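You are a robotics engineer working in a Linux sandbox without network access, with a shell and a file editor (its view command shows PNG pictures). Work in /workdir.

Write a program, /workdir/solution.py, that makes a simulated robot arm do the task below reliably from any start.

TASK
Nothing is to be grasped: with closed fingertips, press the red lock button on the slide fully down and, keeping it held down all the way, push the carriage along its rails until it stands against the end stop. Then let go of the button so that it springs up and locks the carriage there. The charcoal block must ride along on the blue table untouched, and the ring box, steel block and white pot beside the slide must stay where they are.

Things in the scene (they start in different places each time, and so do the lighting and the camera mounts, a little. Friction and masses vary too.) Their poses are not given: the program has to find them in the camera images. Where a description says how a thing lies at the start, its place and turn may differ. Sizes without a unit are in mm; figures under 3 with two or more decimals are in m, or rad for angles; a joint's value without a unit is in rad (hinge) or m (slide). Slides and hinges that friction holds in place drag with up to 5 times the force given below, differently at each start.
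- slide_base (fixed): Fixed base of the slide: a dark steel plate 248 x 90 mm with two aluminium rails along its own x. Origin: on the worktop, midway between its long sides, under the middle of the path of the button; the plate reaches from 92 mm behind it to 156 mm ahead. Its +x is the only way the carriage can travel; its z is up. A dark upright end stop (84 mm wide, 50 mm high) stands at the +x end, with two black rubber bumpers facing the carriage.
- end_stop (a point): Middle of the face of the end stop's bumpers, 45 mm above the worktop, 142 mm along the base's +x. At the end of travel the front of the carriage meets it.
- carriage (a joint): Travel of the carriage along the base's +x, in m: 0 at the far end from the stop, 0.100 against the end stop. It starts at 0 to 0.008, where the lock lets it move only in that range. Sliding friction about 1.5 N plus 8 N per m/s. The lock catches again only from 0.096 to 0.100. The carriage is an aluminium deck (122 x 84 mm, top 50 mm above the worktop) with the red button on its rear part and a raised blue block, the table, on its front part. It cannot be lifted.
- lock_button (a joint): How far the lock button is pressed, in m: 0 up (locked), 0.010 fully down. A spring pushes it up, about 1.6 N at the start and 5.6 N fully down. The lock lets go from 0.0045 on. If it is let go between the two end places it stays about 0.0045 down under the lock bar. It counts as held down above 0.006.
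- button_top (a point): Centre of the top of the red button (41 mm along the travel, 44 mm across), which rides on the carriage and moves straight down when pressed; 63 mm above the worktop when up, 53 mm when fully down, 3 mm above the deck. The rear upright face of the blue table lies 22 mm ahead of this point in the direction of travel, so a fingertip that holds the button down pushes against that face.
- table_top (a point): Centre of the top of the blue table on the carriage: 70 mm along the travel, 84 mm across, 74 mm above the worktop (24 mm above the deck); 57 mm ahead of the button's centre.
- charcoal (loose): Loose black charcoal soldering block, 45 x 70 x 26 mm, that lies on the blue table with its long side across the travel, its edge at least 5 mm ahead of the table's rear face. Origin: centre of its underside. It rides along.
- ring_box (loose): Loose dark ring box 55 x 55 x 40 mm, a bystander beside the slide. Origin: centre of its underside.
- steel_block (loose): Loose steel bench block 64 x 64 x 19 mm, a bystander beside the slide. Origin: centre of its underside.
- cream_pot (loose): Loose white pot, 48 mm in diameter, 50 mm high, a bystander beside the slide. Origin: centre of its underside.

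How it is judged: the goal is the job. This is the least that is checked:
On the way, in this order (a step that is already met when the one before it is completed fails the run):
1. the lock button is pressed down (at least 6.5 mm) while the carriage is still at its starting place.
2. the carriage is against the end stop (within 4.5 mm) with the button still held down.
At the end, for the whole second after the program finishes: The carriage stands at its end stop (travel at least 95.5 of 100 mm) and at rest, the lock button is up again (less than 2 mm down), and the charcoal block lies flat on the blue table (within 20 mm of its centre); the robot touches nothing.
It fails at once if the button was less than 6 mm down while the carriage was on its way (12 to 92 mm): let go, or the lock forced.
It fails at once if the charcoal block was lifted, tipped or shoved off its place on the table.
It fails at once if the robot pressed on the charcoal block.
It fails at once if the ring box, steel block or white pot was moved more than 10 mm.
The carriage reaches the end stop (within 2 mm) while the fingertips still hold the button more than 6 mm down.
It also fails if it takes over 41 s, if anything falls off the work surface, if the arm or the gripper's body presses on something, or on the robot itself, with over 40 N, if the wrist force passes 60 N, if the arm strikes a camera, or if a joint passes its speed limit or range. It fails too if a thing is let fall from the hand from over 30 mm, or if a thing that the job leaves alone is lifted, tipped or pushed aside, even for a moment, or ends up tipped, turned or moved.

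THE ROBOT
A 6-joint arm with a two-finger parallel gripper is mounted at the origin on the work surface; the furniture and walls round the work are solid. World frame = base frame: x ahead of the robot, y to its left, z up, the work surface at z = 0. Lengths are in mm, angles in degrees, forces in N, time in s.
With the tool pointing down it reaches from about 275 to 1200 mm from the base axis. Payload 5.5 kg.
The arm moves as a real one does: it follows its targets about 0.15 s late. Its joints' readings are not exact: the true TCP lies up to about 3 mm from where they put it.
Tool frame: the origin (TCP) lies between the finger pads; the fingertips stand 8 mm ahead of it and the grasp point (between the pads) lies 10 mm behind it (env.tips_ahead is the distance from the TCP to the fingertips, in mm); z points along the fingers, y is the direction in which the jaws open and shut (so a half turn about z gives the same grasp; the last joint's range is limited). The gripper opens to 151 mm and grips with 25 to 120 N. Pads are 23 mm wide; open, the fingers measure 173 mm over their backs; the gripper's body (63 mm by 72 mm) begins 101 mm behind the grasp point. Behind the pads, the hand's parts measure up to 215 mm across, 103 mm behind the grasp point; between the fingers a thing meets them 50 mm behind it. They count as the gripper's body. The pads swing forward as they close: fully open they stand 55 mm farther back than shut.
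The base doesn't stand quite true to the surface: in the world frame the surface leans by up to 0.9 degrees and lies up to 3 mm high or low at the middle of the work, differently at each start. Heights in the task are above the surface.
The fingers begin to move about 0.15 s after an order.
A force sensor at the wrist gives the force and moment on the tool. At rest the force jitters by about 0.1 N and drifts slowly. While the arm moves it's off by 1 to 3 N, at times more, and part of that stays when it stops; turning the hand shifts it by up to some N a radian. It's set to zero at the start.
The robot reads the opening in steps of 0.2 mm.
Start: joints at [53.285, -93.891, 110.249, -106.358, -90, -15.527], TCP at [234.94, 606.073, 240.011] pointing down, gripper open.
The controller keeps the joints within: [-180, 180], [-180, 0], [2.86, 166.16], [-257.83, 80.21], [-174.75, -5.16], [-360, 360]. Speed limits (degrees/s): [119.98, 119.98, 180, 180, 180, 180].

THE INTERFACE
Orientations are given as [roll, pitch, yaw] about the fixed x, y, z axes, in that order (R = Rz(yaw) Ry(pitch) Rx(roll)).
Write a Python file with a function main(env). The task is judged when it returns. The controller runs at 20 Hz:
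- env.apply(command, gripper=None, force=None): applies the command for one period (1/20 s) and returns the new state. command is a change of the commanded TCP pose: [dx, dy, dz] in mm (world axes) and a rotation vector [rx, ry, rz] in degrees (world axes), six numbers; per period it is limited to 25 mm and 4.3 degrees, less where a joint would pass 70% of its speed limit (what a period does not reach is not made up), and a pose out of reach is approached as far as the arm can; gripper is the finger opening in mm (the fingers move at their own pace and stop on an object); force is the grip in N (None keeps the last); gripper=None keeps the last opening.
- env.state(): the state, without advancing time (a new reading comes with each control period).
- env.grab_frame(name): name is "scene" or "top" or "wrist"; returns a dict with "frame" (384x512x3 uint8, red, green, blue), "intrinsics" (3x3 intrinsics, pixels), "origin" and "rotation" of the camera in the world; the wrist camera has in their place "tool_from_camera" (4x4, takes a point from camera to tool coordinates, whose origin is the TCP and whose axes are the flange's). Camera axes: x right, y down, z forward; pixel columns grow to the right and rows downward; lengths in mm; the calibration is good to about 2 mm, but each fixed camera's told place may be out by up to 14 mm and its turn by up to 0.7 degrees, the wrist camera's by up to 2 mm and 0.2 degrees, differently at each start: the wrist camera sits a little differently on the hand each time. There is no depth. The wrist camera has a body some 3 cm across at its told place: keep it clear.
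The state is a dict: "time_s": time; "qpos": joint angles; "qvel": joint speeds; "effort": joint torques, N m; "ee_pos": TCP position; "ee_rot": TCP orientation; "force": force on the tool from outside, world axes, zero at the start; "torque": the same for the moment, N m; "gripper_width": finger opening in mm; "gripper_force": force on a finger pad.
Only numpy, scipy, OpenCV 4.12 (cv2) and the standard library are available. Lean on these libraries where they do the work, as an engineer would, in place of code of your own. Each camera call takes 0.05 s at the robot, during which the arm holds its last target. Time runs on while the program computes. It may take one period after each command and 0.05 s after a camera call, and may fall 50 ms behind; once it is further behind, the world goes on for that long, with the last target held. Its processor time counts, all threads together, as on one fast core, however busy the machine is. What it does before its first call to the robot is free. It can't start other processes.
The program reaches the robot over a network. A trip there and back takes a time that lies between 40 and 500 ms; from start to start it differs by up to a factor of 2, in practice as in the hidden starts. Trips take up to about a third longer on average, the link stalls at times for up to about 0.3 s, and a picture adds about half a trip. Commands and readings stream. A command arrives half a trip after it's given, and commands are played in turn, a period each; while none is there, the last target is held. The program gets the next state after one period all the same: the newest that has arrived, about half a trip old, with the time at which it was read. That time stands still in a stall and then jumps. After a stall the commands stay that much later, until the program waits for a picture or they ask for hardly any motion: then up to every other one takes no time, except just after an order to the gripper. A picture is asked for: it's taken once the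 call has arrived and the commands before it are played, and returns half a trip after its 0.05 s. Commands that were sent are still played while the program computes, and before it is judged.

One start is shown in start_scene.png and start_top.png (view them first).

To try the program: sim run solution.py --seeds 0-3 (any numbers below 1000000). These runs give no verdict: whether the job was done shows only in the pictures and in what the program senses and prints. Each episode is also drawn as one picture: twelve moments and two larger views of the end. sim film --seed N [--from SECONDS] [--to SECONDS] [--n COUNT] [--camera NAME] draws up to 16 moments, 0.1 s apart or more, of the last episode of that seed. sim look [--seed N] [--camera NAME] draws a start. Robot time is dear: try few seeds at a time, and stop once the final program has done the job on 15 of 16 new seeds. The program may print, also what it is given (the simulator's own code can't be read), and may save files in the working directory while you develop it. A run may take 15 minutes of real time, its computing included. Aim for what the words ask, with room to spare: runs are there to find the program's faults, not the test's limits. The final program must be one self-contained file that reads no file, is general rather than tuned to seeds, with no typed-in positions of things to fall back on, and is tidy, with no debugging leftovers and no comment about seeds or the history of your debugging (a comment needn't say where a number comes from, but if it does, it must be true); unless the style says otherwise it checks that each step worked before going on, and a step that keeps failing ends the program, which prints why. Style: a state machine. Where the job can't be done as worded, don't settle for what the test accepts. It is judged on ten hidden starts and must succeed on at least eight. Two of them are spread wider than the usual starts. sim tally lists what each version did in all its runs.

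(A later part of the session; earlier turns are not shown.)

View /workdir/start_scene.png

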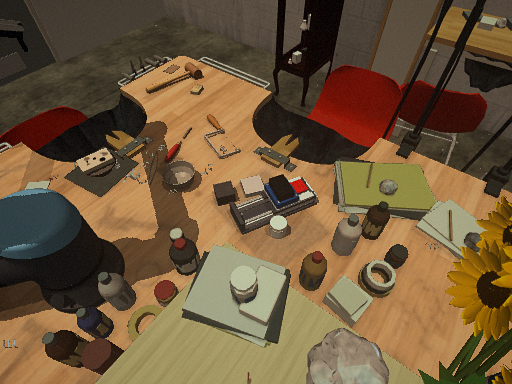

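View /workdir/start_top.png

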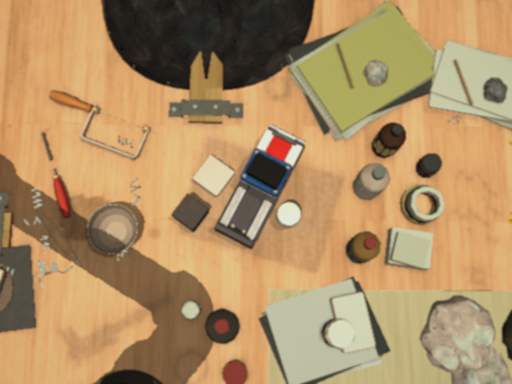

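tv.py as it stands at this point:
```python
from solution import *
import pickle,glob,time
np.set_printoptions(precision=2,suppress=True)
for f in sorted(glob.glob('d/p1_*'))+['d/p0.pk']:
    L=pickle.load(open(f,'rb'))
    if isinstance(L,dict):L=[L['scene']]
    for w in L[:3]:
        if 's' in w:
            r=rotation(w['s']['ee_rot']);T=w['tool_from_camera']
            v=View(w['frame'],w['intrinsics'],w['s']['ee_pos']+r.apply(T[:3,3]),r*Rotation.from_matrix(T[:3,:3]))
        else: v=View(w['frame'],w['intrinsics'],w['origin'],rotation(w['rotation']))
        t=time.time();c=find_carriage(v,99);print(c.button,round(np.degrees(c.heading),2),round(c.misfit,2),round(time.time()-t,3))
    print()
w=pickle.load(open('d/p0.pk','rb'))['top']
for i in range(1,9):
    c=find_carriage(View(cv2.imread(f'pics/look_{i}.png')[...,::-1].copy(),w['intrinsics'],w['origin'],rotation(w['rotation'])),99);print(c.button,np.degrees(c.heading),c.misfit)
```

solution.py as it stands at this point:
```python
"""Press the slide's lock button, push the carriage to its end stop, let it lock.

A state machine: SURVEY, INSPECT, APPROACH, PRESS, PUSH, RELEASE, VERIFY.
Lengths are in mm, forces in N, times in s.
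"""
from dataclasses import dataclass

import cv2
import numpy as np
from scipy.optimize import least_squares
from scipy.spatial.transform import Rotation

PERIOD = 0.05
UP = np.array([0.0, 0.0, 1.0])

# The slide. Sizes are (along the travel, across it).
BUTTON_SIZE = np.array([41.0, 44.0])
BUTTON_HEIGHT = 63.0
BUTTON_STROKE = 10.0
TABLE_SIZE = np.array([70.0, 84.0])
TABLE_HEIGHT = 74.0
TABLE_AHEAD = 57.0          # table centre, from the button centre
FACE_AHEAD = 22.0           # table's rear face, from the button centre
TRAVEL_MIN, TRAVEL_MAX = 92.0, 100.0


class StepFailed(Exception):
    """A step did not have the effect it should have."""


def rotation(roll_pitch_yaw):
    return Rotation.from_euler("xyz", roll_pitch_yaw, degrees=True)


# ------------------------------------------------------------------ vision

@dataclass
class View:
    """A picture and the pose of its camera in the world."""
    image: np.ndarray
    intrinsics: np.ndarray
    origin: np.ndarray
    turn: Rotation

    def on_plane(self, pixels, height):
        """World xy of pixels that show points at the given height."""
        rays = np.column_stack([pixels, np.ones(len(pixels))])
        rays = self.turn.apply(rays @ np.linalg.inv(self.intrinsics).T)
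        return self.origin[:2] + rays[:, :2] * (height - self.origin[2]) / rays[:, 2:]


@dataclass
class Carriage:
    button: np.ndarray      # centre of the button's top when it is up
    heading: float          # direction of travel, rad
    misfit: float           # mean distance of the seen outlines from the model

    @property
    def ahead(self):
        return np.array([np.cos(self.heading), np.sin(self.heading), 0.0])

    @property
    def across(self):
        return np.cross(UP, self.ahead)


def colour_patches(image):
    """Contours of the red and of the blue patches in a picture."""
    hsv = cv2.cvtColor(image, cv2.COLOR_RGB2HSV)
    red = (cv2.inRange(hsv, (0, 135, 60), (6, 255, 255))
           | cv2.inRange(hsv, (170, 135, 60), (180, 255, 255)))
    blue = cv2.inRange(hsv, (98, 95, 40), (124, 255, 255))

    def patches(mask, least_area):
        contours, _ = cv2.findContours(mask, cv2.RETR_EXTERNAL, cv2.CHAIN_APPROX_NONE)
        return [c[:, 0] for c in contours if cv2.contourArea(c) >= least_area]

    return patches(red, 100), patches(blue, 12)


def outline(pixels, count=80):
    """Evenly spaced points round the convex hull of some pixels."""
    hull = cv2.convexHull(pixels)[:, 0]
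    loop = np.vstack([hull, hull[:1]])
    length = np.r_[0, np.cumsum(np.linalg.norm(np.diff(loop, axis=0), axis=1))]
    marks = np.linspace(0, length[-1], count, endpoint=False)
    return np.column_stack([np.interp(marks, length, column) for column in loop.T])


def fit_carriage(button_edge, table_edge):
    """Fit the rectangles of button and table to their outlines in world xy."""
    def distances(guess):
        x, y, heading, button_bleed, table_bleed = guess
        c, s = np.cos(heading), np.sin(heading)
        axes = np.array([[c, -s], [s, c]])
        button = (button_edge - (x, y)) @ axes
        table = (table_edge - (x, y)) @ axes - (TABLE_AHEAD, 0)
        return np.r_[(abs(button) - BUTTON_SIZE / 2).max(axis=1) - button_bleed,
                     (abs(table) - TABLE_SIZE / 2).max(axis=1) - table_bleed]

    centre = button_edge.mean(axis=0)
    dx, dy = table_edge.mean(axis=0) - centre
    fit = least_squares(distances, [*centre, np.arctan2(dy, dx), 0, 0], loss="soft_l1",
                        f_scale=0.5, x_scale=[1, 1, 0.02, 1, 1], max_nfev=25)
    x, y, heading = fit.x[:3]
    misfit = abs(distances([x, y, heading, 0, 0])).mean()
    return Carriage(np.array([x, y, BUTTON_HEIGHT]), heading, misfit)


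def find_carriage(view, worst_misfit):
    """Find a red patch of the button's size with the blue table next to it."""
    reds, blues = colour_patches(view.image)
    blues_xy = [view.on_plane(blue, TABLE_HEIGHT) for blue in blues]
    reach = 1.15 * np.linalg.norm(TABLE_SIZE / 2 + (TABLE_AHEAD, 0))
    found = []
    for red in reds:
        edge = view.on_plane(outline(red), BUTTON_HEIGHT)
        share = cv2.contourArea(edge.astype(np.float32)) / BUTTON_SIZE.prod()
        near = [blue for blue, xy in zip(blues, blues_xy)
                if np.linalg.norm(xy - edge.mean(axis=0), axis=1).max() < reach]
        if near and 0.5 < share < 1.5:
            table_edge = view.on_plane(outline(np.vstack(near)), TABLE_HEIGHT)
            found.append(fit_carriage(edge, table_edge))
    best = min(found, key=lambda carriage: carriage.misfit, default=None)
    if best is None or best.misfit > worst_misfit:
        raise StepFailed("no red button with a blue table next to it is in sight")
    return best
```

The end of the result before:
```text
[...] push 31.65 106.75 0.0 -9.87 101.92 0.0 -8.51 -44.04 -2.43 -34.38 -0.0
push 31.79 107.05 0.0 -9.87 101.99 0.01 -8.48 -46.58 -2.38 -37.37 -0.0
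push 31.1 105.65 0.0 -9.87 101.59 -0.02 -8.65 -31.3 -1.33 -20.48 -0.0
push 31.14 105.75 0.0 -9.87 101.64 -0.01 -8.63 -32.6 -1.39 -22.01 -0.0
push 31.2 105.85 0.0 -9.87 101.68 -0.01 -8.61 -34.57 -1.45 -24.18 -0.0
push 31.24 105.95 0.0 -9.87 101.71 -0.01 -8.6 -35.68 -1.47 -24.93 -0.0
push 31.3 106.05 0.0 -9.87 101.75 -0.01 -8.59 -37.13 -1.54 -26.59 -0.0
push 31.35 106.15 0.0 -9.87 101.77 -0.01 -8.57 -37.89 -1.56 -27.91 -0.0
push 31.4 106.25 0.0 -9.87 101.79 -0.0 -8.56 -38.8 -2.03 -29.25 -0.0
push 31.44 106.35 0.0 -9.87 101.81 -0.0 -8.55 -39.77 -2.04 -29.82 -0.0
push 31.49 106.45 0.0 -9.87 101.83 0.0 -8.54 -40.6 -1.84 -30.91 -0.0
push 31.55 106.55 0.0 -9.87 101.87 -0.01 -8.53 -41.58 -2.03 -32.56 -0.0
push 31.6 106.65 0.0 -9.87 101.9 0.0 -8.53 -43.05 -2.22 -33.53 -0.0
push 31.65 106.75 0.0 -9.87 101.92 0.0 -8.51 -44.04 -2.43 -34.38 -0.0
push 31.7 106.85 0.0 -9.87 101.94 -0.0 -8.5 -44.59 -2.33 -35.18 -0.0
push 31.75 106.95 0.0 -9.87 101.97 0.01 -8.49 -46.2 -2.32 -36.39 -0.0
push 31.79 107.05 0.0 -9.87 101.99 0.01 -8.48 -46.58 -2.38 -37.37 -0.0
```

```bash
cd /workdir; python3 - <<'E'
s=open('vision_part.py').read()
s=s.replace('''TRAVEL_MIN, TRAVEL_MAX = 92.0, 100.0
''','''TRAVEL_MIN, TRAVEL_MAX = 92.0, 100.0    # from the starting place to the stop
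STEEPEST_SLOPE = 0.017      # of the worktop in the world frame

# The hand.
PAD_HALF_WIDTH = 11.5
LANDING_GAP = 6.0           # left between fingertips and table on the way down
LEAN = 8.0                  # degrees backwards, away from the charcoal
LOOK_AHEAD, LOOK_ABOVE = 90.0, 95.0     # TCP place that puts the camera over the button
CLEAR_ABOVE = 70.0          # fingertips this far over the button clear the charcoal
HOVER_ABOVE = 12.0

# Forces.
HOLD_FORCE = 10.0           # well over the spring's, so the button stays bottomed
STOP_FORCE = 8.0            # on top of the sliding drag, it marks the end stop
JAM_FORCE = 22.0
YIELD_RATE = 0.1            # mm/s per N of force error

TIME_LIMIT = 41.0
ATTEMPTS = 3
''')
s=s.replace("from dataclasses import dataclass\n","from collections import deque\nfrom dataclasses import dataclass\nfrom enum import Enum, auto\n")
s=s.replace("RELEASE, VERIFY.\n","RELEASE, VERIFY.\nThe cameras find the carriage; the wrist force finds the bottom of the button's\nstroke and the end stop. After a failed step the hand withdraws and looks again.\n")
s+='''

# --------------------------------------------------------------------- arm

class Arm:
    """The robot, fingers shut, with a record of the pose it was told to take."""

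    def __init__(self, env):
        self.env = env
        self.state = env.state()
        self.readings = deque([self.state["force"]], maxlen=3)
        self.force_zero = np.zeros(3)
        self.fresh = True
        self.adopt_measured_pose()

    @property
    def time(self):
        return self.state["time_s"]

    @property
    def position(self):
        return np.array(self.state["ee_pos"])

    @property
    def force(self):
        return np.median(self.readings, axis=0) - self.force_zero

    def adopt_measured_pose(self):
        self.target, self.turn = self.position, rotation(self.state["ee_rot"])

    def step(self, shift=(0.0, 0.0, 0.0), twist=(0.0, 0.0, 0.0)):
        before = self.time
        self.state = self.env.apply(np.r_[shift, twist], gripper=0.0)
        self.target = self.target + shift
        self.turn = Rotation.from_rotvec(twist, degrees=True) * self.turn
        self.fresh = self.time > before
        if self.fresh:
            self.readings.append(self.state["force"])

    def lead(self, direction):
        """How far the target is ahead of the arm; in contact it sets the force."""
        return (self.target - self.position) @ direction

    def feed(self, direction, speed, most_lead):
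        """One period's advance, cut short to bound the force when readings are late."""
        return direction * np.clip(most_lead - self.lead(direction), 0.0, speed * PERIOD)

    def steady_force(self, count=6):
        """Hold still and average some new force readings."""
        forces = []
        while len(forces) < count:
            self.step()
            if self.fresh:
                forces.append(self.state["force"])
        return np.mean(forces, axis=0) - self.force_zero

    def zero_force(self):
        self.force_zero = self.force_zero + self.steady_force()

    def follow(self, path, turn, duration):
        """Move smoothly along path(0..1) while turning the hand."""
        twist = (turn * self.turn.inv()).as_rotvec(degrees=True)
        duration = max(duration, np.linalg.norm(twist) / 40.0, 0.4)
        u = np.linspace(0.0, 1.0, int(duration / PERIOD) + 1)
        progress = u ** 3 * (10 - 15 * u + 6 * u ** 2)
        for share, gain in zip(progress[1:], np.diff(progress)):
            self.step(path(share) - self.target, twist * gain)

    def move(self, goal, speed, turn=None):
        """Move in a straight line at the given mean speed."""
        start = self.target
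        self.follow(lambda share: start + share * (goal - start),
                    self.turn if turn is None else turn, np.linalg.norm(goal - start) / speed)

    def swing(self, goal, speed, turn):
        """Move in an arc round the base, changing height only near the goal."""
        start = self.target
        ends = np.array([start, goal])
        radii, angles = np.hypot(ends[:, 0], ends[:, 1]), np.arctan2(ends[:, 1], ends[:, 0])

        def path(share):
            radius, angle = np.interp(share, (0, 1), radii), np.interp(share, (0, 1), angles)
            height = start[2] + share ** 8 * (goal[2] - start[2])
            return np.array([radius * np.cos(angle), radius * np.sin(angle), height])

        self.follow(path, turn, max(np.linalg.norm(goal - start) / speed, 1.0))

    def settle(self, tolerance=0.2):
        """Wait until the arm stands at its target."""
        deadline = self.time + 2.5
        while np.linalg.norm(self.target - self.position) > tolerance:
            if self.time > deadline:
                self.adopt_measured_pose()
                raise StepFailed("the arm did not reach its target")
            self.step()

    def look(self, camera):
        """Take a picture. For the wrist camera the arm must have settled."""
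        shot = self.env.grab_frame(camera)
        self.state = self.env.state()
        if camera == "wrist":
            hand, mount = rotation(self.state["ee_rot"]), np.array(shot["tool_from_camera"])
            origin = self.position + hand.apply(mount[:3, 3])
            turn = hand * Rotation.from_matrix(mount[:3, :3])
        else:
            origin, turn = np.array(shot["origin"]), rotation(shot["rotation"])
        return View(shot["frame"], np.array(shot["intrinsics"]), origin, turn)


# ----------------------------------------------------------- state machine

class State(Enum):
    SURVEY = auto()
    INSPECT = auto()
    APPROACH = auto()
    PRESS = auto()
    PUSH = auto()
    RELEASE = auto()
    VERIFY = auto()
    DONE = auto()


class Job:
    """One method per state: it returns the next state or raises StepFailed."""

    def __init__(self, env):
        self.arm = Arm(env)
        self.tips_ahead = env.tips_ahead
        self.carriage = None    # as last seen
        self.start = None       # the button's place before any push
        self.travel = 0.0       # how far the carriage has come from there

    def run(self):
        steps = {State.SURVEY: self.survey, State.INSPECT: self.inspect,
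                 State.APPROACH: self.approach, State.PRESS: self.press,
                 State.PUSH: self.push, State.RELEASE: self.release,
                 State.VERIFY: self.verify}
        state, failures = State.SURVEY, 0
        while state is not State.DONE:
            try:
                state = steps[state]()
            except StepFailed as reason:
                print(f"{state.name} failed: {reason}")
                failures += 1
                self.withdraw()
                if failures == ATTEMPTS:
                    print(f"Giving up after {ATTEMPTS} attempts.")
                    return
                if not self.time_for_retry():
                    print("Giving up: no time is left for another attempt.")
                    return
                state = State.SURVEY if self.start is None else State.INSPECT
        print(f"Done: the carriage went {self.travel:.1f} mm and is locked at the end stop.")

    def time_for_retry(self):
        needed = 15.0 + max(TRAVEL_MAX - self.travel, 0.0) / 15.0
        return self.arm.time + needed < TIME_LIMIT

    def hand_turn(self, lean=0.0):
        """Hand pointing down, jaws across the travel, camera at the rear."""
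        upright = rotation([180.0, 0.0, np.degrees(self.carriage.heading) + 180.0])
        return Rotation.from_rotvec(-lean * self.carriage.across, degrees=True) * upright

    def lookout(self):
        return self.carriage.button + LOOK_AHEAD * self.carriage.ahead + LOOK_ABOVE * UP

    def withdraw(self):
        """Lift the fingertips straight up until they clear the charcoal."""
        rise = BUTTON_HEIGHT + CLEAR_ABOVE + self.tips_ahead - self.arm.target[2]
        if rise > 0:
            self.arm.move(self.arm.target + rise * UP, speed=80.0)

    def measure_carriage(self):
        """Locate the carriage from straight above, where height errors matter least."""
        for _ in range(ATTEMPTS):
            self.arm.move(self.lookout(), speed=110.0, turn=self.hand_turn())
            self.arm.settle()
            self.carriage = find_carriage(self.arm.look("wrist"), worst_misfit=2.5)
            if np.linalg.norm(self.lookout() - self.arm.target) < 40.0:
                break
        else:
            raise StepFailed("the wrist camera's views of the carriage disagree")
        if self.start is None:
            self.start = self.carriage.button
        self.travel = (self.carriage.button - self.start) @ self.carriage.ahead

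    def survey(self):
        """Find the slide roughly with a fixed camera and bring the hand over it."""
        try:
            self.carriage = find_carriage(self.arm.look("top"), worst_misfit=6.0)
        except StepFailed:
            self.carriage = find_carriage(self.arm.look("scene"), worst_misfit=8.0)
        self.arm.swing(self.lookout(), speed=240.0, turn=self.hand_turn())
        return State.INSPECT

    def inspect(self):
        """Measure the carriage's place and heading with the wrist camera."""
        self.measure_carriage()
        return State.APPROACH

    def approach(self):
        """Bring the shut fingertips just over the button, short of the table's face."""
        arm, carriage, turn = self.arm, self.carriage, self.hand_turn(LEAN)
        spot = carriage.button + (FACE_AHEAD - LANDING_GAP - PAD_HALF_WIDTH) * carriage.ahead
        touching = spot - turn.apply([0.0, 0.0, self.tips_ahead])
        arm.move(touching + CLEAR_ABOVE * UP, speed=100.0, turn=turn)
        if arm.state["gripper_width"] > 2.0:
            raise StepFailed("the fingers did not close")
        arm.move(touching + HOVER_ABOVE * UP, speed=55.0)
        arm.settle()
        arm.zero_force()
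        return State.PRESS

    def press(self):
        """Go down through the spring's stroke until the button bottoms."""
        arm = self.arm
        expected = arm.target[2] - HOVER_ABOVE - BUTTON_STROKE
        deadline = arm.time + 14.0
        trace = [(arm.position[2], arm.force[2])]
        while arm.force[2] < HOLD_FORCE - 1.0:
            if arm.position[2] < expected - 10.0 or arm.time > deadline:
                raise StepFailed("the bottom of the button's stroke was not felt")
            arm.step(arm.feed(-UP, speed=7.0 if arm.force[2] < 3.5 else 3.0, most_lead=2.2))
            trace.append((arm.position[2], arm.force[2]))
        arm.step(UP * max(arm.lead(-UP) - 0.7, 0.0))

        heights, forces = np.transpose(trace)
        sprung = forces[abs(heights - heights[-1] - 3.0) < 2.0]
        if not len(sprung) or np.median(sprung) < 1.5:
            raise StepFailed("the fingertips met something hard, not the sprung button")
        if arm.steady_force()[2] < 0.4 * HOLD_FORCE:
            raise StepFailed("the fingertips did not stay on the button")
        return State.PUSH

    def push(self):
        """Drive the carriage on, button bottomed, and creep up to the end stop."""
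        arm, ahead = self.arm, self.carriage.ahead
        origin, travel_before = arm.target, self.travel
        deadline = arm.time + 18.0
        drags = []
        while True:
            pushed = (arm.position - origin) @ ahead
            self.travel = travel_before + pushed
            self.carriage.button = self.start + self.travel * ahead
            resistance = -arm.force @ ahead
            if self.travel < TRAVEL_MIN - 3.0:
                drags.append(resistance)
                if resistance > JAM_FORCE:
                    arm.step(-arm.lead(ahead) * ahead)
                    raise StepFailed(f"the carriage jammed after {self.travel:.0f} mm")
            elif resistance > STOP_FORCE + (np.median(drags[-40:]) if drags else STOP_FORCE):
                return State.RELEASE
            if self.travel > TRAVEL_MAX + 2.5 * LANDING_GAP or arm.time > deadline:
                arm.step(-arm.lead(ahead) * ahead)
                raise StepFailed("the end stop was not felt")

            if self.travel + arm.lead(ahead) < TRAVEL_MIN - 1.0:
                advance = arm.feed(ahead, speed=min(6.0 + abs(pushed), 16.0), most_lead=10.0)
            else:
                advance = arm.feed(ahead, speed=3.5, most_lead=3.2)
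            arm.step(advance + self.give_way(origin, pushed))

    def give_way(self, origin, pushed):
        """A small shift that keeps the holding force up and the side force down.

        The hand may rise no more than the worktop can, so a force reading that is
        off cannot lift the fingertips off the button.
        """
        arm = self.arm
        if not arm.fresh:
            return np.zeros(3)
        axes = np.array([self.carriage.across, UP])
        offset = axes @ (arm.target - origin)
        wanted = offset + YIELD_RATE * PERIOD * (axes @ arm.force - (0.0, HOLD_FORCE))
        slope = STEEPEST_SLOPE * abs(pushed)
        return (np.clip(wanted, (-3.0, -1.5 - slope), (3.0, 0.2 + slope)) - offset) @ axes

    def release(self):
        """Ease off the stop, then rise and feel the button follow past the lock bar."""
        arm, ahead = self.arm, self.carriage.ahead
        arm.step(-max(arm.lead(ahead) - 1.8, 0.0) * ahead)
        arm.steady_force()
        bottom = arm.position - 0.5 * ahead
        arm.move(arm.target - (arm.lead(ahead) - 0.4) * ahead, speed=5.0)
        arm.move(bottom + (BUTTON_STROKE - 2.0) * UP, speed=10.0)
        arm.settle(tolerance=0.8)
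        on_button = arm.steady_force()[2]
        arm.move(bottom + (BUTTON_STROKE + 4.0) * UP, speed=12.0)
        arm.settle(tolerance=0.8)
        if on_button - arm.steady_force()[2] < 0.8:
            raise StepFailed("the button was not felt to spring up")
        arm.move(arm.target + LANDING_GAP * (UP - ahead), speed=25.0)
        self.withdraw()
        return State.VERIFY

    def verify(self):
        """See that the carriage has come the whole way."""
        self.measure_carriage()
        if self.travel < TRAVEL_MIN - 2.0:
            raise StepFailed(f"the carriage has moved only {self.travel:.0f} mm")
        return State.DONE


def main(env):
    Job(env).run()
'''
open('solution.py','w').write(s)
E
cat > tail.py <<'E'

import pickle as _pk
def main(env):
    j=Job(env);L=[];V=[];tag=['']
    st=j.arm.step;lk=j.arm.look
    def step(*a,**k):
        st(*a,**k);L.append((tag[0],j.arm.time,*j.arm.target,*j.arm.position,*(j.arm.state['force']-j.arm.force_zero)))
    def look(n):
        v=lk(n);V.append((v.image,v.intrinsics,v.origin,v.turn.as_quat()));return v
    j.arm.step=step;j.arm.look=look
    for n in 'survey inspect approach press push release verify'.split():
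        def w(f=getattr(j,n),n=n):
            tag[0]=n;return f()
        setattr(j,n,w)
    j.run()
    name='d/r_%d_%d.pk'%(j.start[0],-j.start[1]);print(name)
    _pk.dump((L,V,j.start,j.carriage.heading),open(name,'wb'))
E
cat > an.py <<'E'
import sys,pickle
from solution import *
np.set_printoptions(precision=1,suppress=True,linewidth=160)
rows=[]
for f in [a for a in sys.argv[1:] if a!='-v']:
    L,V,B,h=pickle.load(open(f,'rb'));c=Carriage(B,h,0);M=np.array([c.ahead,c.across,UP])
    tg=np.array([l[0] for l in L]);A=np.array([l[1:] for l in L]);t=A[:,0];T=(A[:,1:4]-B)@M.T;P=(A[:,4:7]-B)@M.T;F=A[:,7:]@M.T
    p=tg=='push';mid=p&(P[:,0]>15)&(P[:,0]<90);pr=tg=='press'
    touch=P[pr][np.where(F[pr,2]<1)[0][-1],2]
    print(f,'head %.0f end %.1fs stroke %.1f touch %.1f peak %.1f'%(np.degrees(h),t[-1],touch-P[pr][-1,2],touch-8,np.linalg.norm(F,axis=1).max()),'Fmid',F[mid].min(0),F[mid].max(0),'tip moved',P[p][-1]-P[p][0])
    if '-v' in sys.argv:
        for i in range(len(t)):
            if tg[i] in('press','push') and i%6==0 or tg[i]=='release' and i%2==0:print(tg[i],round(t[i],2),T[i],P[i],F[i])
    ims=[];cs=[]
    for v in (V[1],V[-1]):
        v=View(*v[:3],Rotation.from_quat(v[3]));k=find_carriage(v,9);cs.append((round(np.degrees(k.heading),2).item(),round(k.misfit,2).item()));ims.append(v.image[:230,130:386,::-1])
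    print('   ',cs);rows.append(np.hstack(ims))
while len(rows)%3:rows.append(rows[0]*0)
cv2.imwrite('m.png',np.vstack([np.hstack(rows[i:i+3]) for i in range(0,len(rows),3)]))
E
cat solution.py tail.py > dev.py; sim run dev.py --seeds 2 && python3 an.py -v d/r_*
```

```text
seed 2: ran (32.47 s)
  peaks (forces smoothed over 0.04 s; joint_speed as a share of its limit): {'wrist_N': 19.21, 'joint_speed': 0.42}
  printed:
    INSPECT failed: the arm did not reach its target
    Done: the carriage went 95.3 mm and is locked at the end stop.
    d/r_511_329.pk
seed 2 drawn, picture: /workdir/pics/film_10_2.png
1 run
d/r_511_329.pk head 126 end 30.9s stroke 10.7 touch 0.9 peak 19.0 Fmid [-3.3 -0.3  9.2] [-1.6  2.  11.3] tip moved [101.9   0.8   0.4]
press 11.32 [ 3.4  0.  17.8] [ 3.4 -0.  19.4] [0.3 0.  0.3]
press 11.62 [ 3.4  0.  15.7] [ 3.4  0.  17.3] [-0.  -0.4 -0.3]
press 11.92 [ 3.4  0.  13.6] [ 3.4  0.  15.2] [-0.1 -0.1  0.3]
press 12.22 [ 3.4  0.  11.5] [ 3.4  0.  13.1] [-0.2 -0.3  0.2]
press 12.52 [3.4 0.  9.4] [ 3.4  0.  11. ] [-0.4  0.  -0.1]
press 12.82 [3.4 0.  7.3] [3.4 0.  8.9] [0.3 0.  0.2]
press 13.12 [3.4 0.  5.2] [ 3.3 -0.   6.9] [ 1.1 -0.2  2.5]
press 13.42 [3.4 0.  3.1] [ 3.3 -0.   4.8] [1.2 0.2 3.2]
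press 13.72 [3.4 0.  1.2] [ 3.3 -0.   2.7] [ 1.6 -0.   3.6]
press 14.02 [3.4 0.  0.3] [ 3.3 -0.   1.2] [ 1.9 -0.2  4.3]
press 14.32 [ 3.4  0.  -0.6] [ 3.3 -0.   0.3] [ 2.2 -0.7  4.9]
press 14.62 [ 3.4  0.  -1.5] [ 3.3 -0.1 -0.6] [ 2.4 -0.3  5.4]
press 14.92 [ 3.4  0.  -2.4] [ 3.3 -0.1 -1.5] [ 2.5 -0.1  5.4]
press 15.22 [ 3.4  0.  -2.5] [ 2.7 -0.1 -1.9] [ 2.6 -0.2 14.2]
push 15.52 [ 3.7  0.  -2.5] [ 2.7 -0.1 -1.7] [ 1.2 -0.1 10.9]
push 15.82 [ 5.7 -0.  -2.4] [ 3.2 -0.1 -1.6] [-2.2 -0.7  7.7]
push 16.12 [ 7.7 -0.  -2.5] [ 5.1 -0.1 -1.7] [-2.2 -0.5  8.1]
push 16.42 [10.3 -0.  -2.6] [ 7.2 -0.1 -1.7] [-2.6 -0.5  8.7]
push 16.73 [13.5 -0.  -2.6] [ 9.9 -0.1 -1.7] [-2.6  0.3  8.8]
push 17.02 [17.6 -0.  -2.6] [13.1 -0.1 -1.7] [-2.7 -0.2  9.3]
push 17.32 [22.3 -0.  -2.7] [16.6 -0.1 -1.7] [-2.4 -0.1  9.8]
push 17.62 [27.1 -0.  -2.7] [21.3 -0.1 -1.7] [-2.9  0.4 10.6]
push 17.92 [31.9  0.  -2.7] [26.2 -0.  -1.7] [-2.5  1.  10.4]
push 18.22 [36.7  0.  -2.6] [30.8 -0.  -1.7] [-2.7  0.3 10.8]
push 18.52 [41.5  0.  -2.6] [35.6  0.  -1.7] [-2.1  0.2 10. ]
push 18.82 [46.3  0.1 -2.6] [40.5  0.1 -1.6] [-2.5  0.4 10.4]
push 18.97 [51.1  0.1 -2.6] [42.8  0.1 -1.6] [-2.2  0.6 10.5]
push 19.42 [55.9  0.1 -2.6] [49.4  0.1 -1.6] [-2.7  1.3 10.2]
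push 19.72 [60.7  0.2 -2.6] [54.   0.2 -1.6] [-3.2  1.6 11. ]
push 20.02 [65.5  0.2 -2.5] [58.9  0.2 -1.6] [-2.6  1.3 11.2]
push 20.32 [70.3  0.3 -2.5] [63.6  0.2 -1.6] [-2.7  1.3 11.2]
push 20.62 [75.1  0.3 -2.5] [68.5  0.3 -1.5] [-2.2  1.4 10.5]
push 20.92 [79.9  0.4 -2.5] [73.3  0.3 -1.5] [-2.4  1.3 11.2]
push 21.22 [84.7  0.4 -2.4] [78.   0.4 -1.5] [-1.6  1.4 11. ]
push 21.52 [89.5  0.4 -2.4] [82.8  0.4 -1.5] [-2.8  1.3 10.7]
push 21.82 [94.3  0.5 -2.4] [87.6  0.5 -1.5] [-3.1  1.2 10.7]
push 22.12 [95.1  0.5 -2.3] [92.5  0.5 -1.4] [-2.5  1.3 11.2]
push 22.42 [96.2  0.6 -2.3] [94.2  0.6 -1.4] [-2.6  0.9 10.6]
push 22.72 [97.2  0.6 -2.3] [95.3  0.6 -1.4] [-2.5  0.7 10.1]
push 23.02 [98.3  0.6 -2.3] [96.4  0.6 -1.4] [-2.4  0.9 10.6]
push 23.32 [99.3  0.7 -2.3] [97.5  0.6 -1.4] [-2.5  0.7 10.2]
push 23.62 [100.4   0.7  -2.3] [98.5  0.6 -1.4] [-2.6  0.6 10.4]
push 23.92 [101.4   0.7  -2.3] [99.3  0.7 -1.3] [-5.4  0.9  7.8]
push 24.22 [102.5   0.7  -2.3] [100.2   0.7  -1.3] [-7.   0.2  7. ]
push 24.52 [103.5   0.7  -2.4] [101.1   0.7  -1.3] [-7.3  0.2  7.2]
push 24.82 [104.6   0.7  -2.5] [102.1   0.7  -1.3] [-7.7  0.2  7.7]
push 25.06 [105.6   0.8  -2.6] [102.8   0.7  -1.3] [-8.2  0.2  7.9]
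push 25.42 [106.7   0.8  -2.6] [103.9   0.7  -1.4] [-8.5  0.2  7.9]
release 25.72 [106.4   0.8  -2.7] [104.6   0.7  -1.3] [-14.1  -0.    3. ]
release 25.82 [106.4   0.8  -2.7] [104.5   0.7  -1.3] [-11.9   0.2   4.8]
release 25.92 [106.4   0.8  -2.7] [104.4   0.7  -1.4] [-8.7  0.2  9.1]
release 26.02 [106.4   0.8  -2.7] [104.4   0.7  -1.4] [-7.5  0.6 10.6]
release 26.12 [106.2   0.8  -2.7] [104.4   0.7  -1.4] [-7.2  0.7 10.4]
release 26.22 [105.6   0.8  -2.7] [104.3   0.7  -1.4] [-6.4  0.7 11.2]
release 26.32 [104.9   0.8  -2.7] [104.2   0.7  -1.5] [-3.4  0.8 13.1]
release 26.37 [104.8   0.8  -2.7] [104.1   0.7  -1.5] [-2.2  0.7 13.9]
release 26.37 [104.8   0.8  -2.6] [104.1   0.7  -1.5] [-2.2  0.7 13.9]
release 26.62 [104.7   0.8  -2. ] [103.7   0.7  -1.6] [ 2.2  1.  18.9]
release 26.72 [104.6   0.8  -0.7] [103.7   0.7  -1.5] [ 1.8  1.1 16.9]
release 26.82 [104.4   0.7   1. ] [103.8   0.7  -1.3] [-0.6  1.1  8.5]
release 26.92 [104.2   0.7   2.9] [103.9   0.7  -0.5] [-1.6  1.   5. ]
release 27.02 [104.1   0.7   4.6] [103.8   0.7   1. ] [-1.3  0.7  3.9]
release 27.12 [103.9   0.7   5.9] [103.8   0.7   2.6] [-0.5  0.8  3.5]
release 27.22 [103.9   0.7   6.5] [103.7   0.8   4.3] [-0.4  0.4  2.6]
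release 27.32 [103.9   0.7   6.6] [103.7   0.8   5.6] [0.1 1.  2.8]
release 27.42 [103.9   0.7   6.6] [103.6   0.8   6.4] [0.3 1.1 2.4]
release 27.52 [103.9   0.7   6.6] [103.6   0.8   6.7] [-0.6  1.1  2.2]
release 27.62 [103.9   0.7   6.6] [103.6   0.8   6.8] [-0.3  0.9  2.4]
release 27.72 [103.9   0.7   6.6] [103.6   0.8   6.8] [-0.3  1.1  2.5]
release 27.82 [103.9   0.7   7.6] [103.6   0.8   6.8] [-0.3  0.9  2.3]
release 27.92 [103.9   0.7   9.6] [103.6   0.8   7.1] [-0.5  1.   1.9]
release 28.02 [103.9   0.7  11.6] [103.7   0.8   8.4] [-0.6  0.7  1.6]
release 28.12 [103.9   0.7  12.5] [103.8   0.7   9.9] [-0.5  0.3 -1.1]
release 28.22 [103.9   0.7  12.6] [103.8   0.7  11.5] [-1.1  0.3 -0.7]
release 28.32 [103.9   0.7  12.6] [103.8   0.7  12.3] [-0.8  0.4 -0.7]
release 28.36 [103.9   0.7  12.6] [103.7   0.7  12.4] [-0.8  0.1 -1.3]
release 28.52 [103.9   0.7  12.6] [103.7   0.7  12.6] [-1.5  0.  -1.7]
release 28.62 [103.9   0.7  12.6] [103.7   0.7  12.6] [-1.6 -0.1 -1.9]
release 28.72 [103.3   0.7  13.2] [103.8   0.7  12.6] [-1.5 -0.1 -1.8]
release 28.82 [100.9   0.7  15.6] [103.6   0.7  12.8] [-0.1 -0.1 -0.5]
release 28.92 [98.5  0.7 18. ] [102.8   0.7  13.7] [ 0.7  0.1 -0.6]
release 29.02 [97.9  0.7 18.6] [100.5   0.7  16. ] [ 0.1  0.2 -0.3]
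release 29.12 [97.9  0.7 20. ] [98.7  0.7 17.7] [-0.4  0.1 -0.2]
release 29.22 [97.9  0.7 27.2] [98.1  0.7 18.8] [-0.6  0.6 -0.2]
release 29.32 [97.9  0.7 40.4] [98.1  0.7 21.9] [-0.3 -0.4 -2. ]
release 29.42 [97.9  0.7 56.1] [98.2  0.7 29.3] [-0.7 -0.5 -1.4]
release 29.52 [97.9  0.7 69.4] [98.   0.7 42. ] [ 0.1 -1.2 -0.3]
release 29.62 [97.9  0.7 76.6] [97.7  0.7 56.3] [-0.9 -0.4  0.2]
release 29.72 [97.9  0.7 78. ] [97.5  0.7 69. ] [ 1.1 -0.4  1.9]
    [(131.49, 4.89), (126.05, 0.72)]
```

```bash
cd /workdir; python3 - <<'E'
s=open('solution.py').read()
def r(a,b):
    global s
    assert s.count(a)==1,a
    s=s.replace(a,b)
r("        self.follow(path, turn, max(np.linalg.norm(goal - start) / speed, 1.0))",
"        length = np.hypot(radii.mean() * np.ptp(angles), np.ptp(radii))\n        self.follow(path, turn, max(length / speed, 1.5))")
r("speed=240.0","speed=230.0")
r("""arm.position - 0.5 * ahead
        arm.move(arm.target - (arm.lead(ahead) - 0.4) * ahead, speed=5.0)""","""arm.position - 0.7 * ahead
        arm.move(arm.target - (arm.lead(ahead) - 0.4) * ahead + 0.4 * UP, speed=5.0)""")
r("""(BUTTON_STROKE + 4.0) * UP, speed=12.0)
""","""(BUTTON_STROKE + 2.0) * UP, speed=10.0)
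        arm.move(arm.target + LANDING_GAP * (UP - ahead), speed=20.0)
""")
r("""        arm.move(arm.target + LANDING_GAP * (UP - ahead), speed=25.0)
""","")
open('solution.py','w').write(s)
s=open('an.py').read()
r("    if '-v' in","""    q=tg=='release';z=P[q,2]-P[q,2][0];print('    spring',F[q][abs(z-8)<.6,2].mean().round(2),F[q][abs(z-18)<.6,2].mean().round(2),'stop F',F[p][-1])
    if '-v' in""")
open('an.py','w').write(s)
E
rm d/r_*; cat solution.py tail.py > dev.py; sim run dev.py --seeds 10-13 && python3 an.py d/r_*
```

View /workdir/m.png

```text
seed 10: ran (30.04 s)
  peaks (forces smoothed over 0.04 s; joint_speed as a share of its limit): {'wrist_N': 18.52, 'joint_speed': 0.36}
  printed:
    Done: the carriage went 95.8 mm and is locked at the end stop.
    d/r_521_343.pk
seed 11: stopped at 9.12 s: the program stopped with an error, or used up its computing time (9.12 s)
  peaks (forces smoothed over 0.04 s; joint_speed as a share of its limit): {'wrist_N': 1.38, 'joint_speed': 0.38}
  printed:
    Traceback (most recent call last):
      File "/workdir/dev.py", line 471, in main
        name='d/r_%d_%d.pk'%(j.start[0],-j.start[1]);print(name)
                             ~~~~~~~^^^
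    TypeError: 'NoneType' object is not subscriptable
    INSPECT failed: no red button with a blue table next to it is in sight
    INSPECT failed: no red button with a blue table next to it is in sight
    INSPECT failed: no red button with a blue table next to it is in sight
    Giving up after 3 attempts.
seed 12: ran (29.26 s)
  peaks (forces smoothed over 0.04 s; joint_speed as a share of its limit): {'wrist_N': 18.55, 'joint_speed': 0.37}
  printed:
    Done: the carriage went 97.1 mm and is locked at the end stop.
    d/r_517_302.pk
seed 13: ran (31.51 s)
  peaks (forces smoothed over 0.04 s; joint_speed as a share of its limit): {'wrist_N': 17.02, 'joint_speed': 0.36}
  printed:
    Done: the carriage went 100.0 mm and is locked at the end stop.
    d/r_532_294.pk
seed 10 drawn, picture: /workdir/pics/film_14_10.png
seed 11 drawn, picture: /workdir/pics/film_14_11.png
seed 12 drawn, picture: /workdir/pics/film_14_12.png
seed 13 drawn, picture: /workdir/pics/film_14_13.png
4 run
d/r_517_302.pk head 129 end 27.8s stroke 10.6 touch 4.8 peak 18.8 Fmid [-7.2 -0.   6.1] [-5.8  2.1  8.3] tip moved [105.    0.8  -1.3]
    spring 2.28 -0.18 stop F [-16.4  -0.4   0. ]
    [(129.44, 0.48), (129.39, 0.55)]
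d/r_521_343.pk head 129 end 28.5s stroke 10.5 touch 2.3 peak 18.8 Fmid [-7.3 -0.3  8.1] [-5.7  1.  12.1] tip moved [102.1   0.3   0.8]
    spring 2.45 -0.26 stop F [-15.3  -0.1   4.1]
    [(128.57, 0.55), (128.56, 0.67)]
d/r_532_294.pk head 132 end 30.0s stroke 10.6 touch 1.4 peak 17.0 Fmid [-5.2 -0.3  9.4] [-3.8  1.7 11.7] tip moved [107.8   0.8   0.7]
    spring 2.29 -0.22 stop F [-14.9  -0.3   3.5]
    [(132.6, 1.71), (132.43, 0.74)]
```

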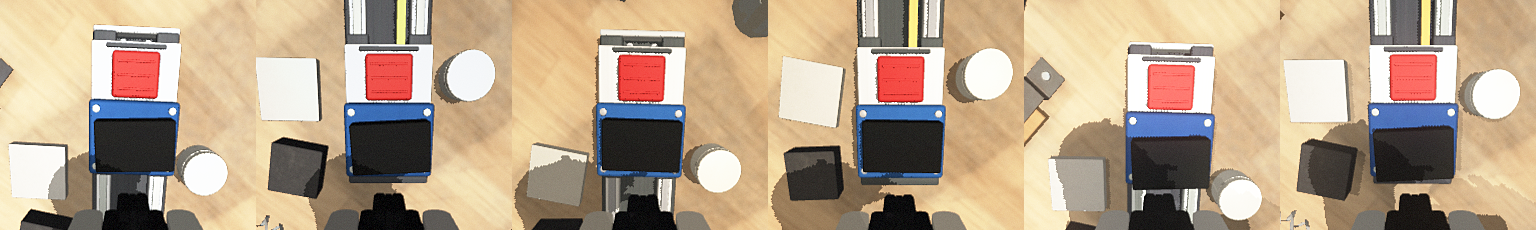

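View /workdir/pics/film_14_11.png

```bash
cd /workdir; sed -i "s/^    name='d/    if j.start is None: _pk.dump((L,V,0,0),open('d\/fail.pk','wb'));return\n    name='d/" tail.py; cat solution.py tail.py > dev.py; sim run dev.py --seeds 11; python3 -c "
from solution import *
import pickle
V=pickle.load(open('d/fail.pk','rb'))[1]
o=[]
for v,sl in((V[0],np.s_[90:300,140:396]),(V[1],np.s_[:210,130:386])):
    im=v[0].copy();r,b=colour_patches(im);m=im.copy();cv2.drawContours(m,r,-1,(0,255,0));cv2.drawContours(m,b,-1,(255,255,0))
    o.append(np.hstack([im[sl],m[sl]]))
cv2.imwrite('m.png',cv2.resize(np.vstack(o)[...,::-1],None,fx=3,fy=3,interpolation=0))"
```

View /workdir/m.png

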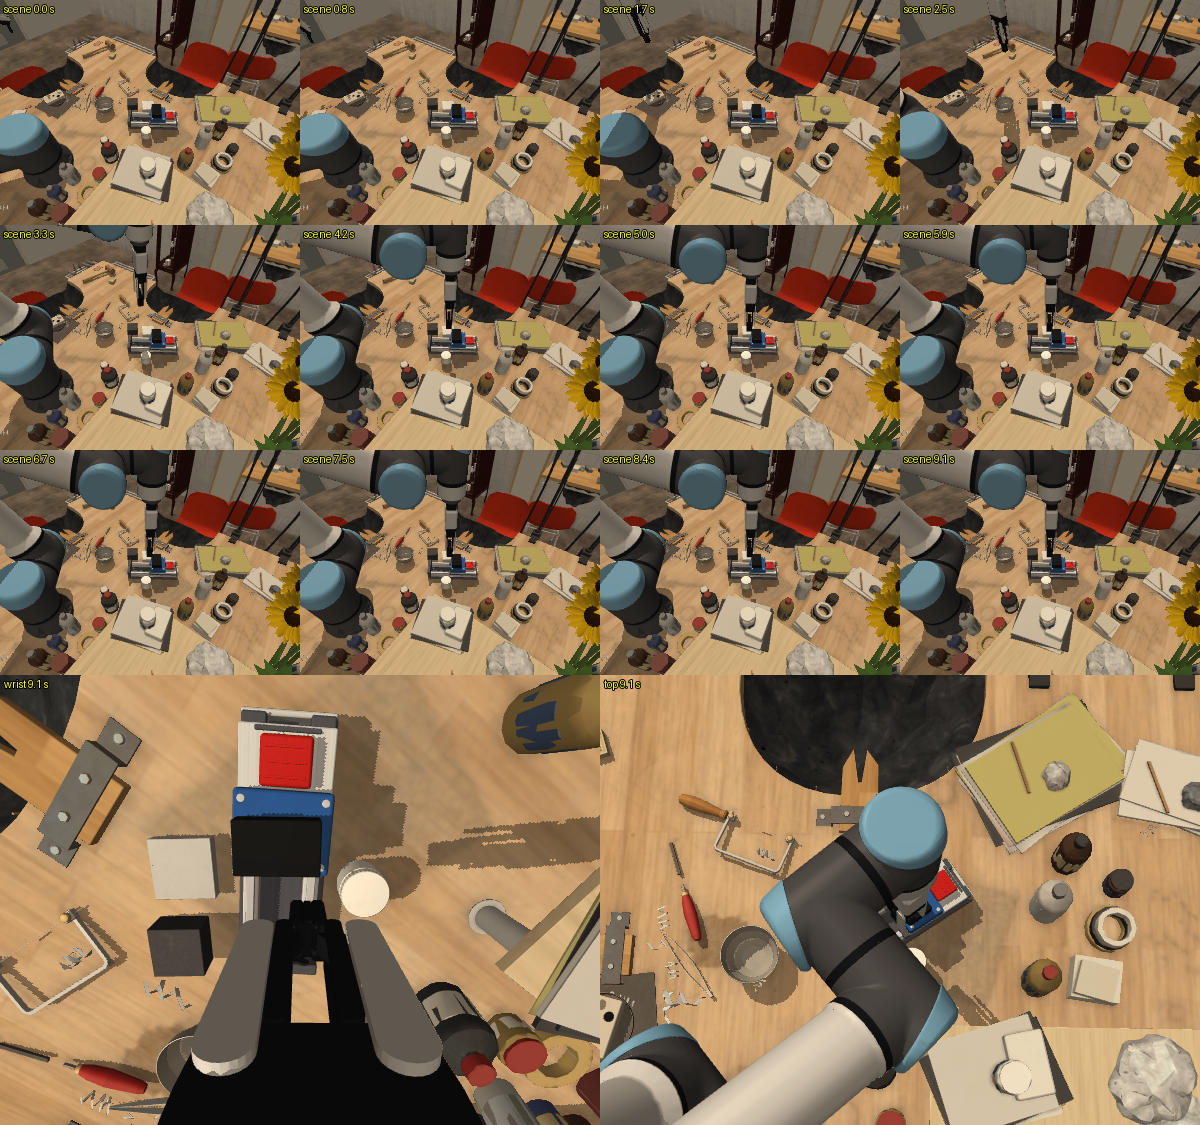

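```text
seed 11: ran (10.42 s)
  peaks (forces smoothed over 0.04 s; joint_speed as a share of its limit): {'wrist_N': 1.38, 'joint_speed': 0.38}
  printed:
    INSPECT failed: no red button with a blue table next to it is in sight
    INSPECT failed: no red button with a blue table next to it is in sight
    INSPECT failed: no red button with a blue table next to it is in sight
    Giving up after 3 attempts.
seed 11 drawn, picture: /workdir/pics/film_15_11.png
1 run
```

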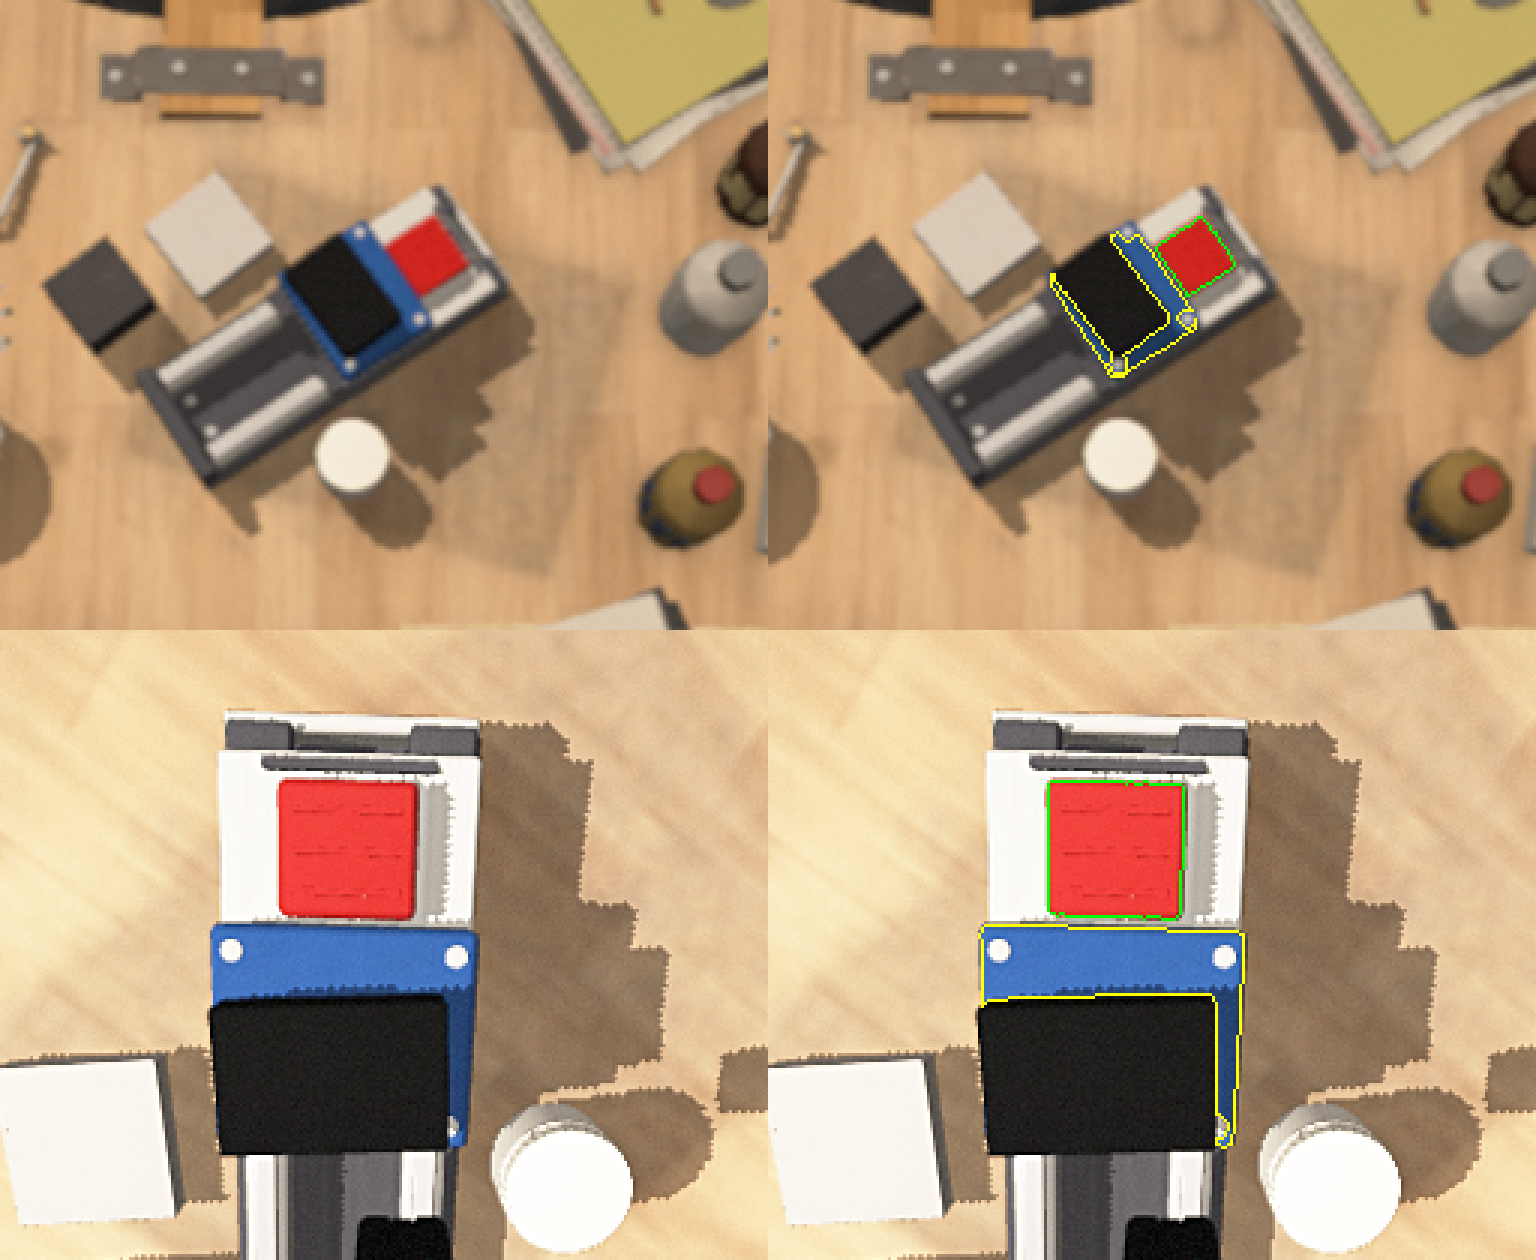

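```bash
cd /workdir; python3 - <<'E'
s=open('solution.py').read()
def r(a,b):
    global s
    assert s.count(a)==1,a
    s=s.replace(a,b)
a=s.index("def outline(");b=s.index("def fit_carriage")
s=s[:a]+'''def outline(pixels):
    """Contour pixels on the convex hull, which leaves out edges made by occlusion."""
    sides = ConvexHull(pixels).equations
    depth = -(pixels @ sides[:, :2].T + sides[:, 2]).max(axis=1)
    return pixels[depth < 1.2]


'''+s[b:]
r("from scipy.spatial.transform","from scipy.spatial import ConvexHull\nfrom scipy.spatial.transform")
a=s.index("    centre = button_edge.mean");b=s.index("    return Carriage(np.array([x, y")
s=s[:a]+'''    # Start from that side of the button's bounding box which faces the table.
    centre, _, box_angle = cv2.minAreaRect(button_edge.astype(np.float32))
    dx, dy = table_edge.mean(axis=0) - centre
    heading = max(np.radians(box_angle + np.arange(0, 360, 90)),
                  key=lambda angle: dx * np.cos(angle) + dy * np.sin(angle))
    limit = np.array([np.inf, np.inf, np.inf, 3.0, 3.0])
    fit = least_squares(distances, [*centre, heading, 0, 0], bounds=(-limit, limit),
                        loss="cauchy", f_scale=1.0, x_scale=[1, 1, 0.02, 1, 1], max_nfev=30)
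    x, y, heading = fit.x[:3]
    errors = abs(distances([x, y, heading, 0, 0]))
    misfit = max(np.median(part) for part in np.split(errors, [len(button_edge)]))
'''+s[b:]
r("# mean distance of","# median distance of")
r("len(red)" if 0 else "        share = cv2.contourArea(edge.astype(np.float32)) / BUTTON_SIZE.prod()","        share = ConvexHull(edge).volume / BUTTON_SIZE.prod()")
r("worst_misfit=2.5","worst_misfit=3.0")
open('solution.py','w').write(s)
E
cat > tv.py <<'E'
from solution import *
import pickle,glob,time
np.set_printoptions(precision=1,suppress=True)
def sh(v):
    t=time.time();c=find_carriage(v,99);print('  ',c.button[:2],round(np.degrees(c.heading)%360,2),round(c.misfit,2),'%dms'%((time.time()-t)*1e3),end='');return c
for f in sorted(glob.glob('d/r_*'))+['d/fail.pk']:
    print(f)
    for n,v in enumerate(pickle.load(open(f,'rb'))[1][:3]):
        v=View(*v[:3],Rotation.from_quat(v[3]));c=sh(v)
        for x0,y0 in ((30,-35),(38,-60)):
            P=np.array([c.button+11*UP+a*c.ahead+b*c.across for a,b in((x0,y0),(x0+4,60),(110,60),(110,y0))])
            q=v.turn.inv().apply(P-v.origin)@v.intrinsics.T;im=v.image.copy();cv2.fillPoly(im,[(q[:,:2]/q[:,2:]).round().astype(np.int32)],(15,15,15))
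            sh(View(im,v.intrinsics,v.origin,v.turn))
        print()
F=pickle.load(open('d/p0.pk','rb'));w=F['scene'];sh(View(w['frame'],w['intrinsics'],w['origin'],rotation(w['rotation'])));w=F['top']
for i in range(1,9):
    print();sh(View(cv2.imread(f'pics/look_{i}.png')[...,::-1].copy(),w['intrinsics'],w['origin'],rotation(w['rotation'])))
E
python3 tv.py
```

```text
d/r_517_302.pk
   [ 512.7 -292.1] 129.97 2.34 9ms   [ 513.8 -293.2] 129.27 5.34 6ms   [ 513.6 -293.6] 130.56 3.22 6ms
   [ 517.4 -301.8] 129.39 0.71 6ms   [ 517.7 -302.1] 129.14 0.94 5ms   [ 517.7 -302.3] 129.5 1.31 5ms
   [ 455.4 -227.4] 129.42 0.9 5ms   [ 455.5 -227.6] 129.45 0.96 4ms   [ 455.5 -227.7] 129.58 1.09 4ms
d/r_521_343.pk
   [ 514.9 -339.5] 128.98 2.17 6ms   [ 515.5 -340. ] 128.78 4.85 6ms   [ 515.5 -340. ] 128.77 4.85 6ms
   [ 521.7 -343.2] 128.55 0.9 6ms   [ 521.7 -343.2] 128.51 0.97 5ms   [ 521.7 -343.2] 128.37 0.9 4ms
   [ 461.6 -268.2] 128.49 1.06 20ms   [ 461.7 -268.4] 128.49 0.99 22ms   [ 461.7 -268.4] 128.48 1.01 22ms
d/r_532_294.pk
   [ 541.8 -285.3] 132.89 1.74 6ms   [ 542.7 -285.8] 132.81 5.75 5ms   [ 542.4 -286.3] 133.61 3.43 7ms
   [ 531.8 -294.5] 132.58 1.02 4ms   [ 531.8 -294.5] 132.57 1.06 4ms   [ 531.8 -294.5] 132.5 1.32 6ms
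   [ 463.8 -221.6] 132.43 1.06 5ms   [ 463.9 -221.7] 132.34 1.17 5ms   [ 463.9 -221.7] 132.43 1.38 5ms
d/fail.pk
   [ 475.  -288.5] 125.03 1.84 7ms   [ 475.7 -289. ] 125.17 5.14 5ms   [ 475.6 -289.1] 125.45 4.08 6ms
   [ 494.4 -288.9] 123.76 1.28 22ms   [ 494.3 -288.8] 123.92 1.17 23ms   [ 494.4 -288.8] 123.86 1.61 22ms
   [ 475.1 -288.7] 124.75 1.82 4ms   [ 475.8 -289.1] 123.7 5.02 5ms   [ 475.7 -289.1] 125.03 3.81 6ms
   [ 476.2 -316.9] 159.12 3.51 11ms
   [ 466.9 -294.4] 158.39 1.84 7ms
   [ 489.7 -319.3] 127.29 2.39 7ms
   [ 490.6 -330. ] 145.26 2.33 6ms
   [ 476.  -308.9] 129.3 2.04 6ms
   [ 504.8 -248.1] 134.68 2.66 7ms
   [ 503.1 -317.8] 134.89 2.96 8ms
   [ 484.  -295.6] 132.23 2.21 7ms
   [ 468.3 -285.6] 157.67 2.86 7ms
```

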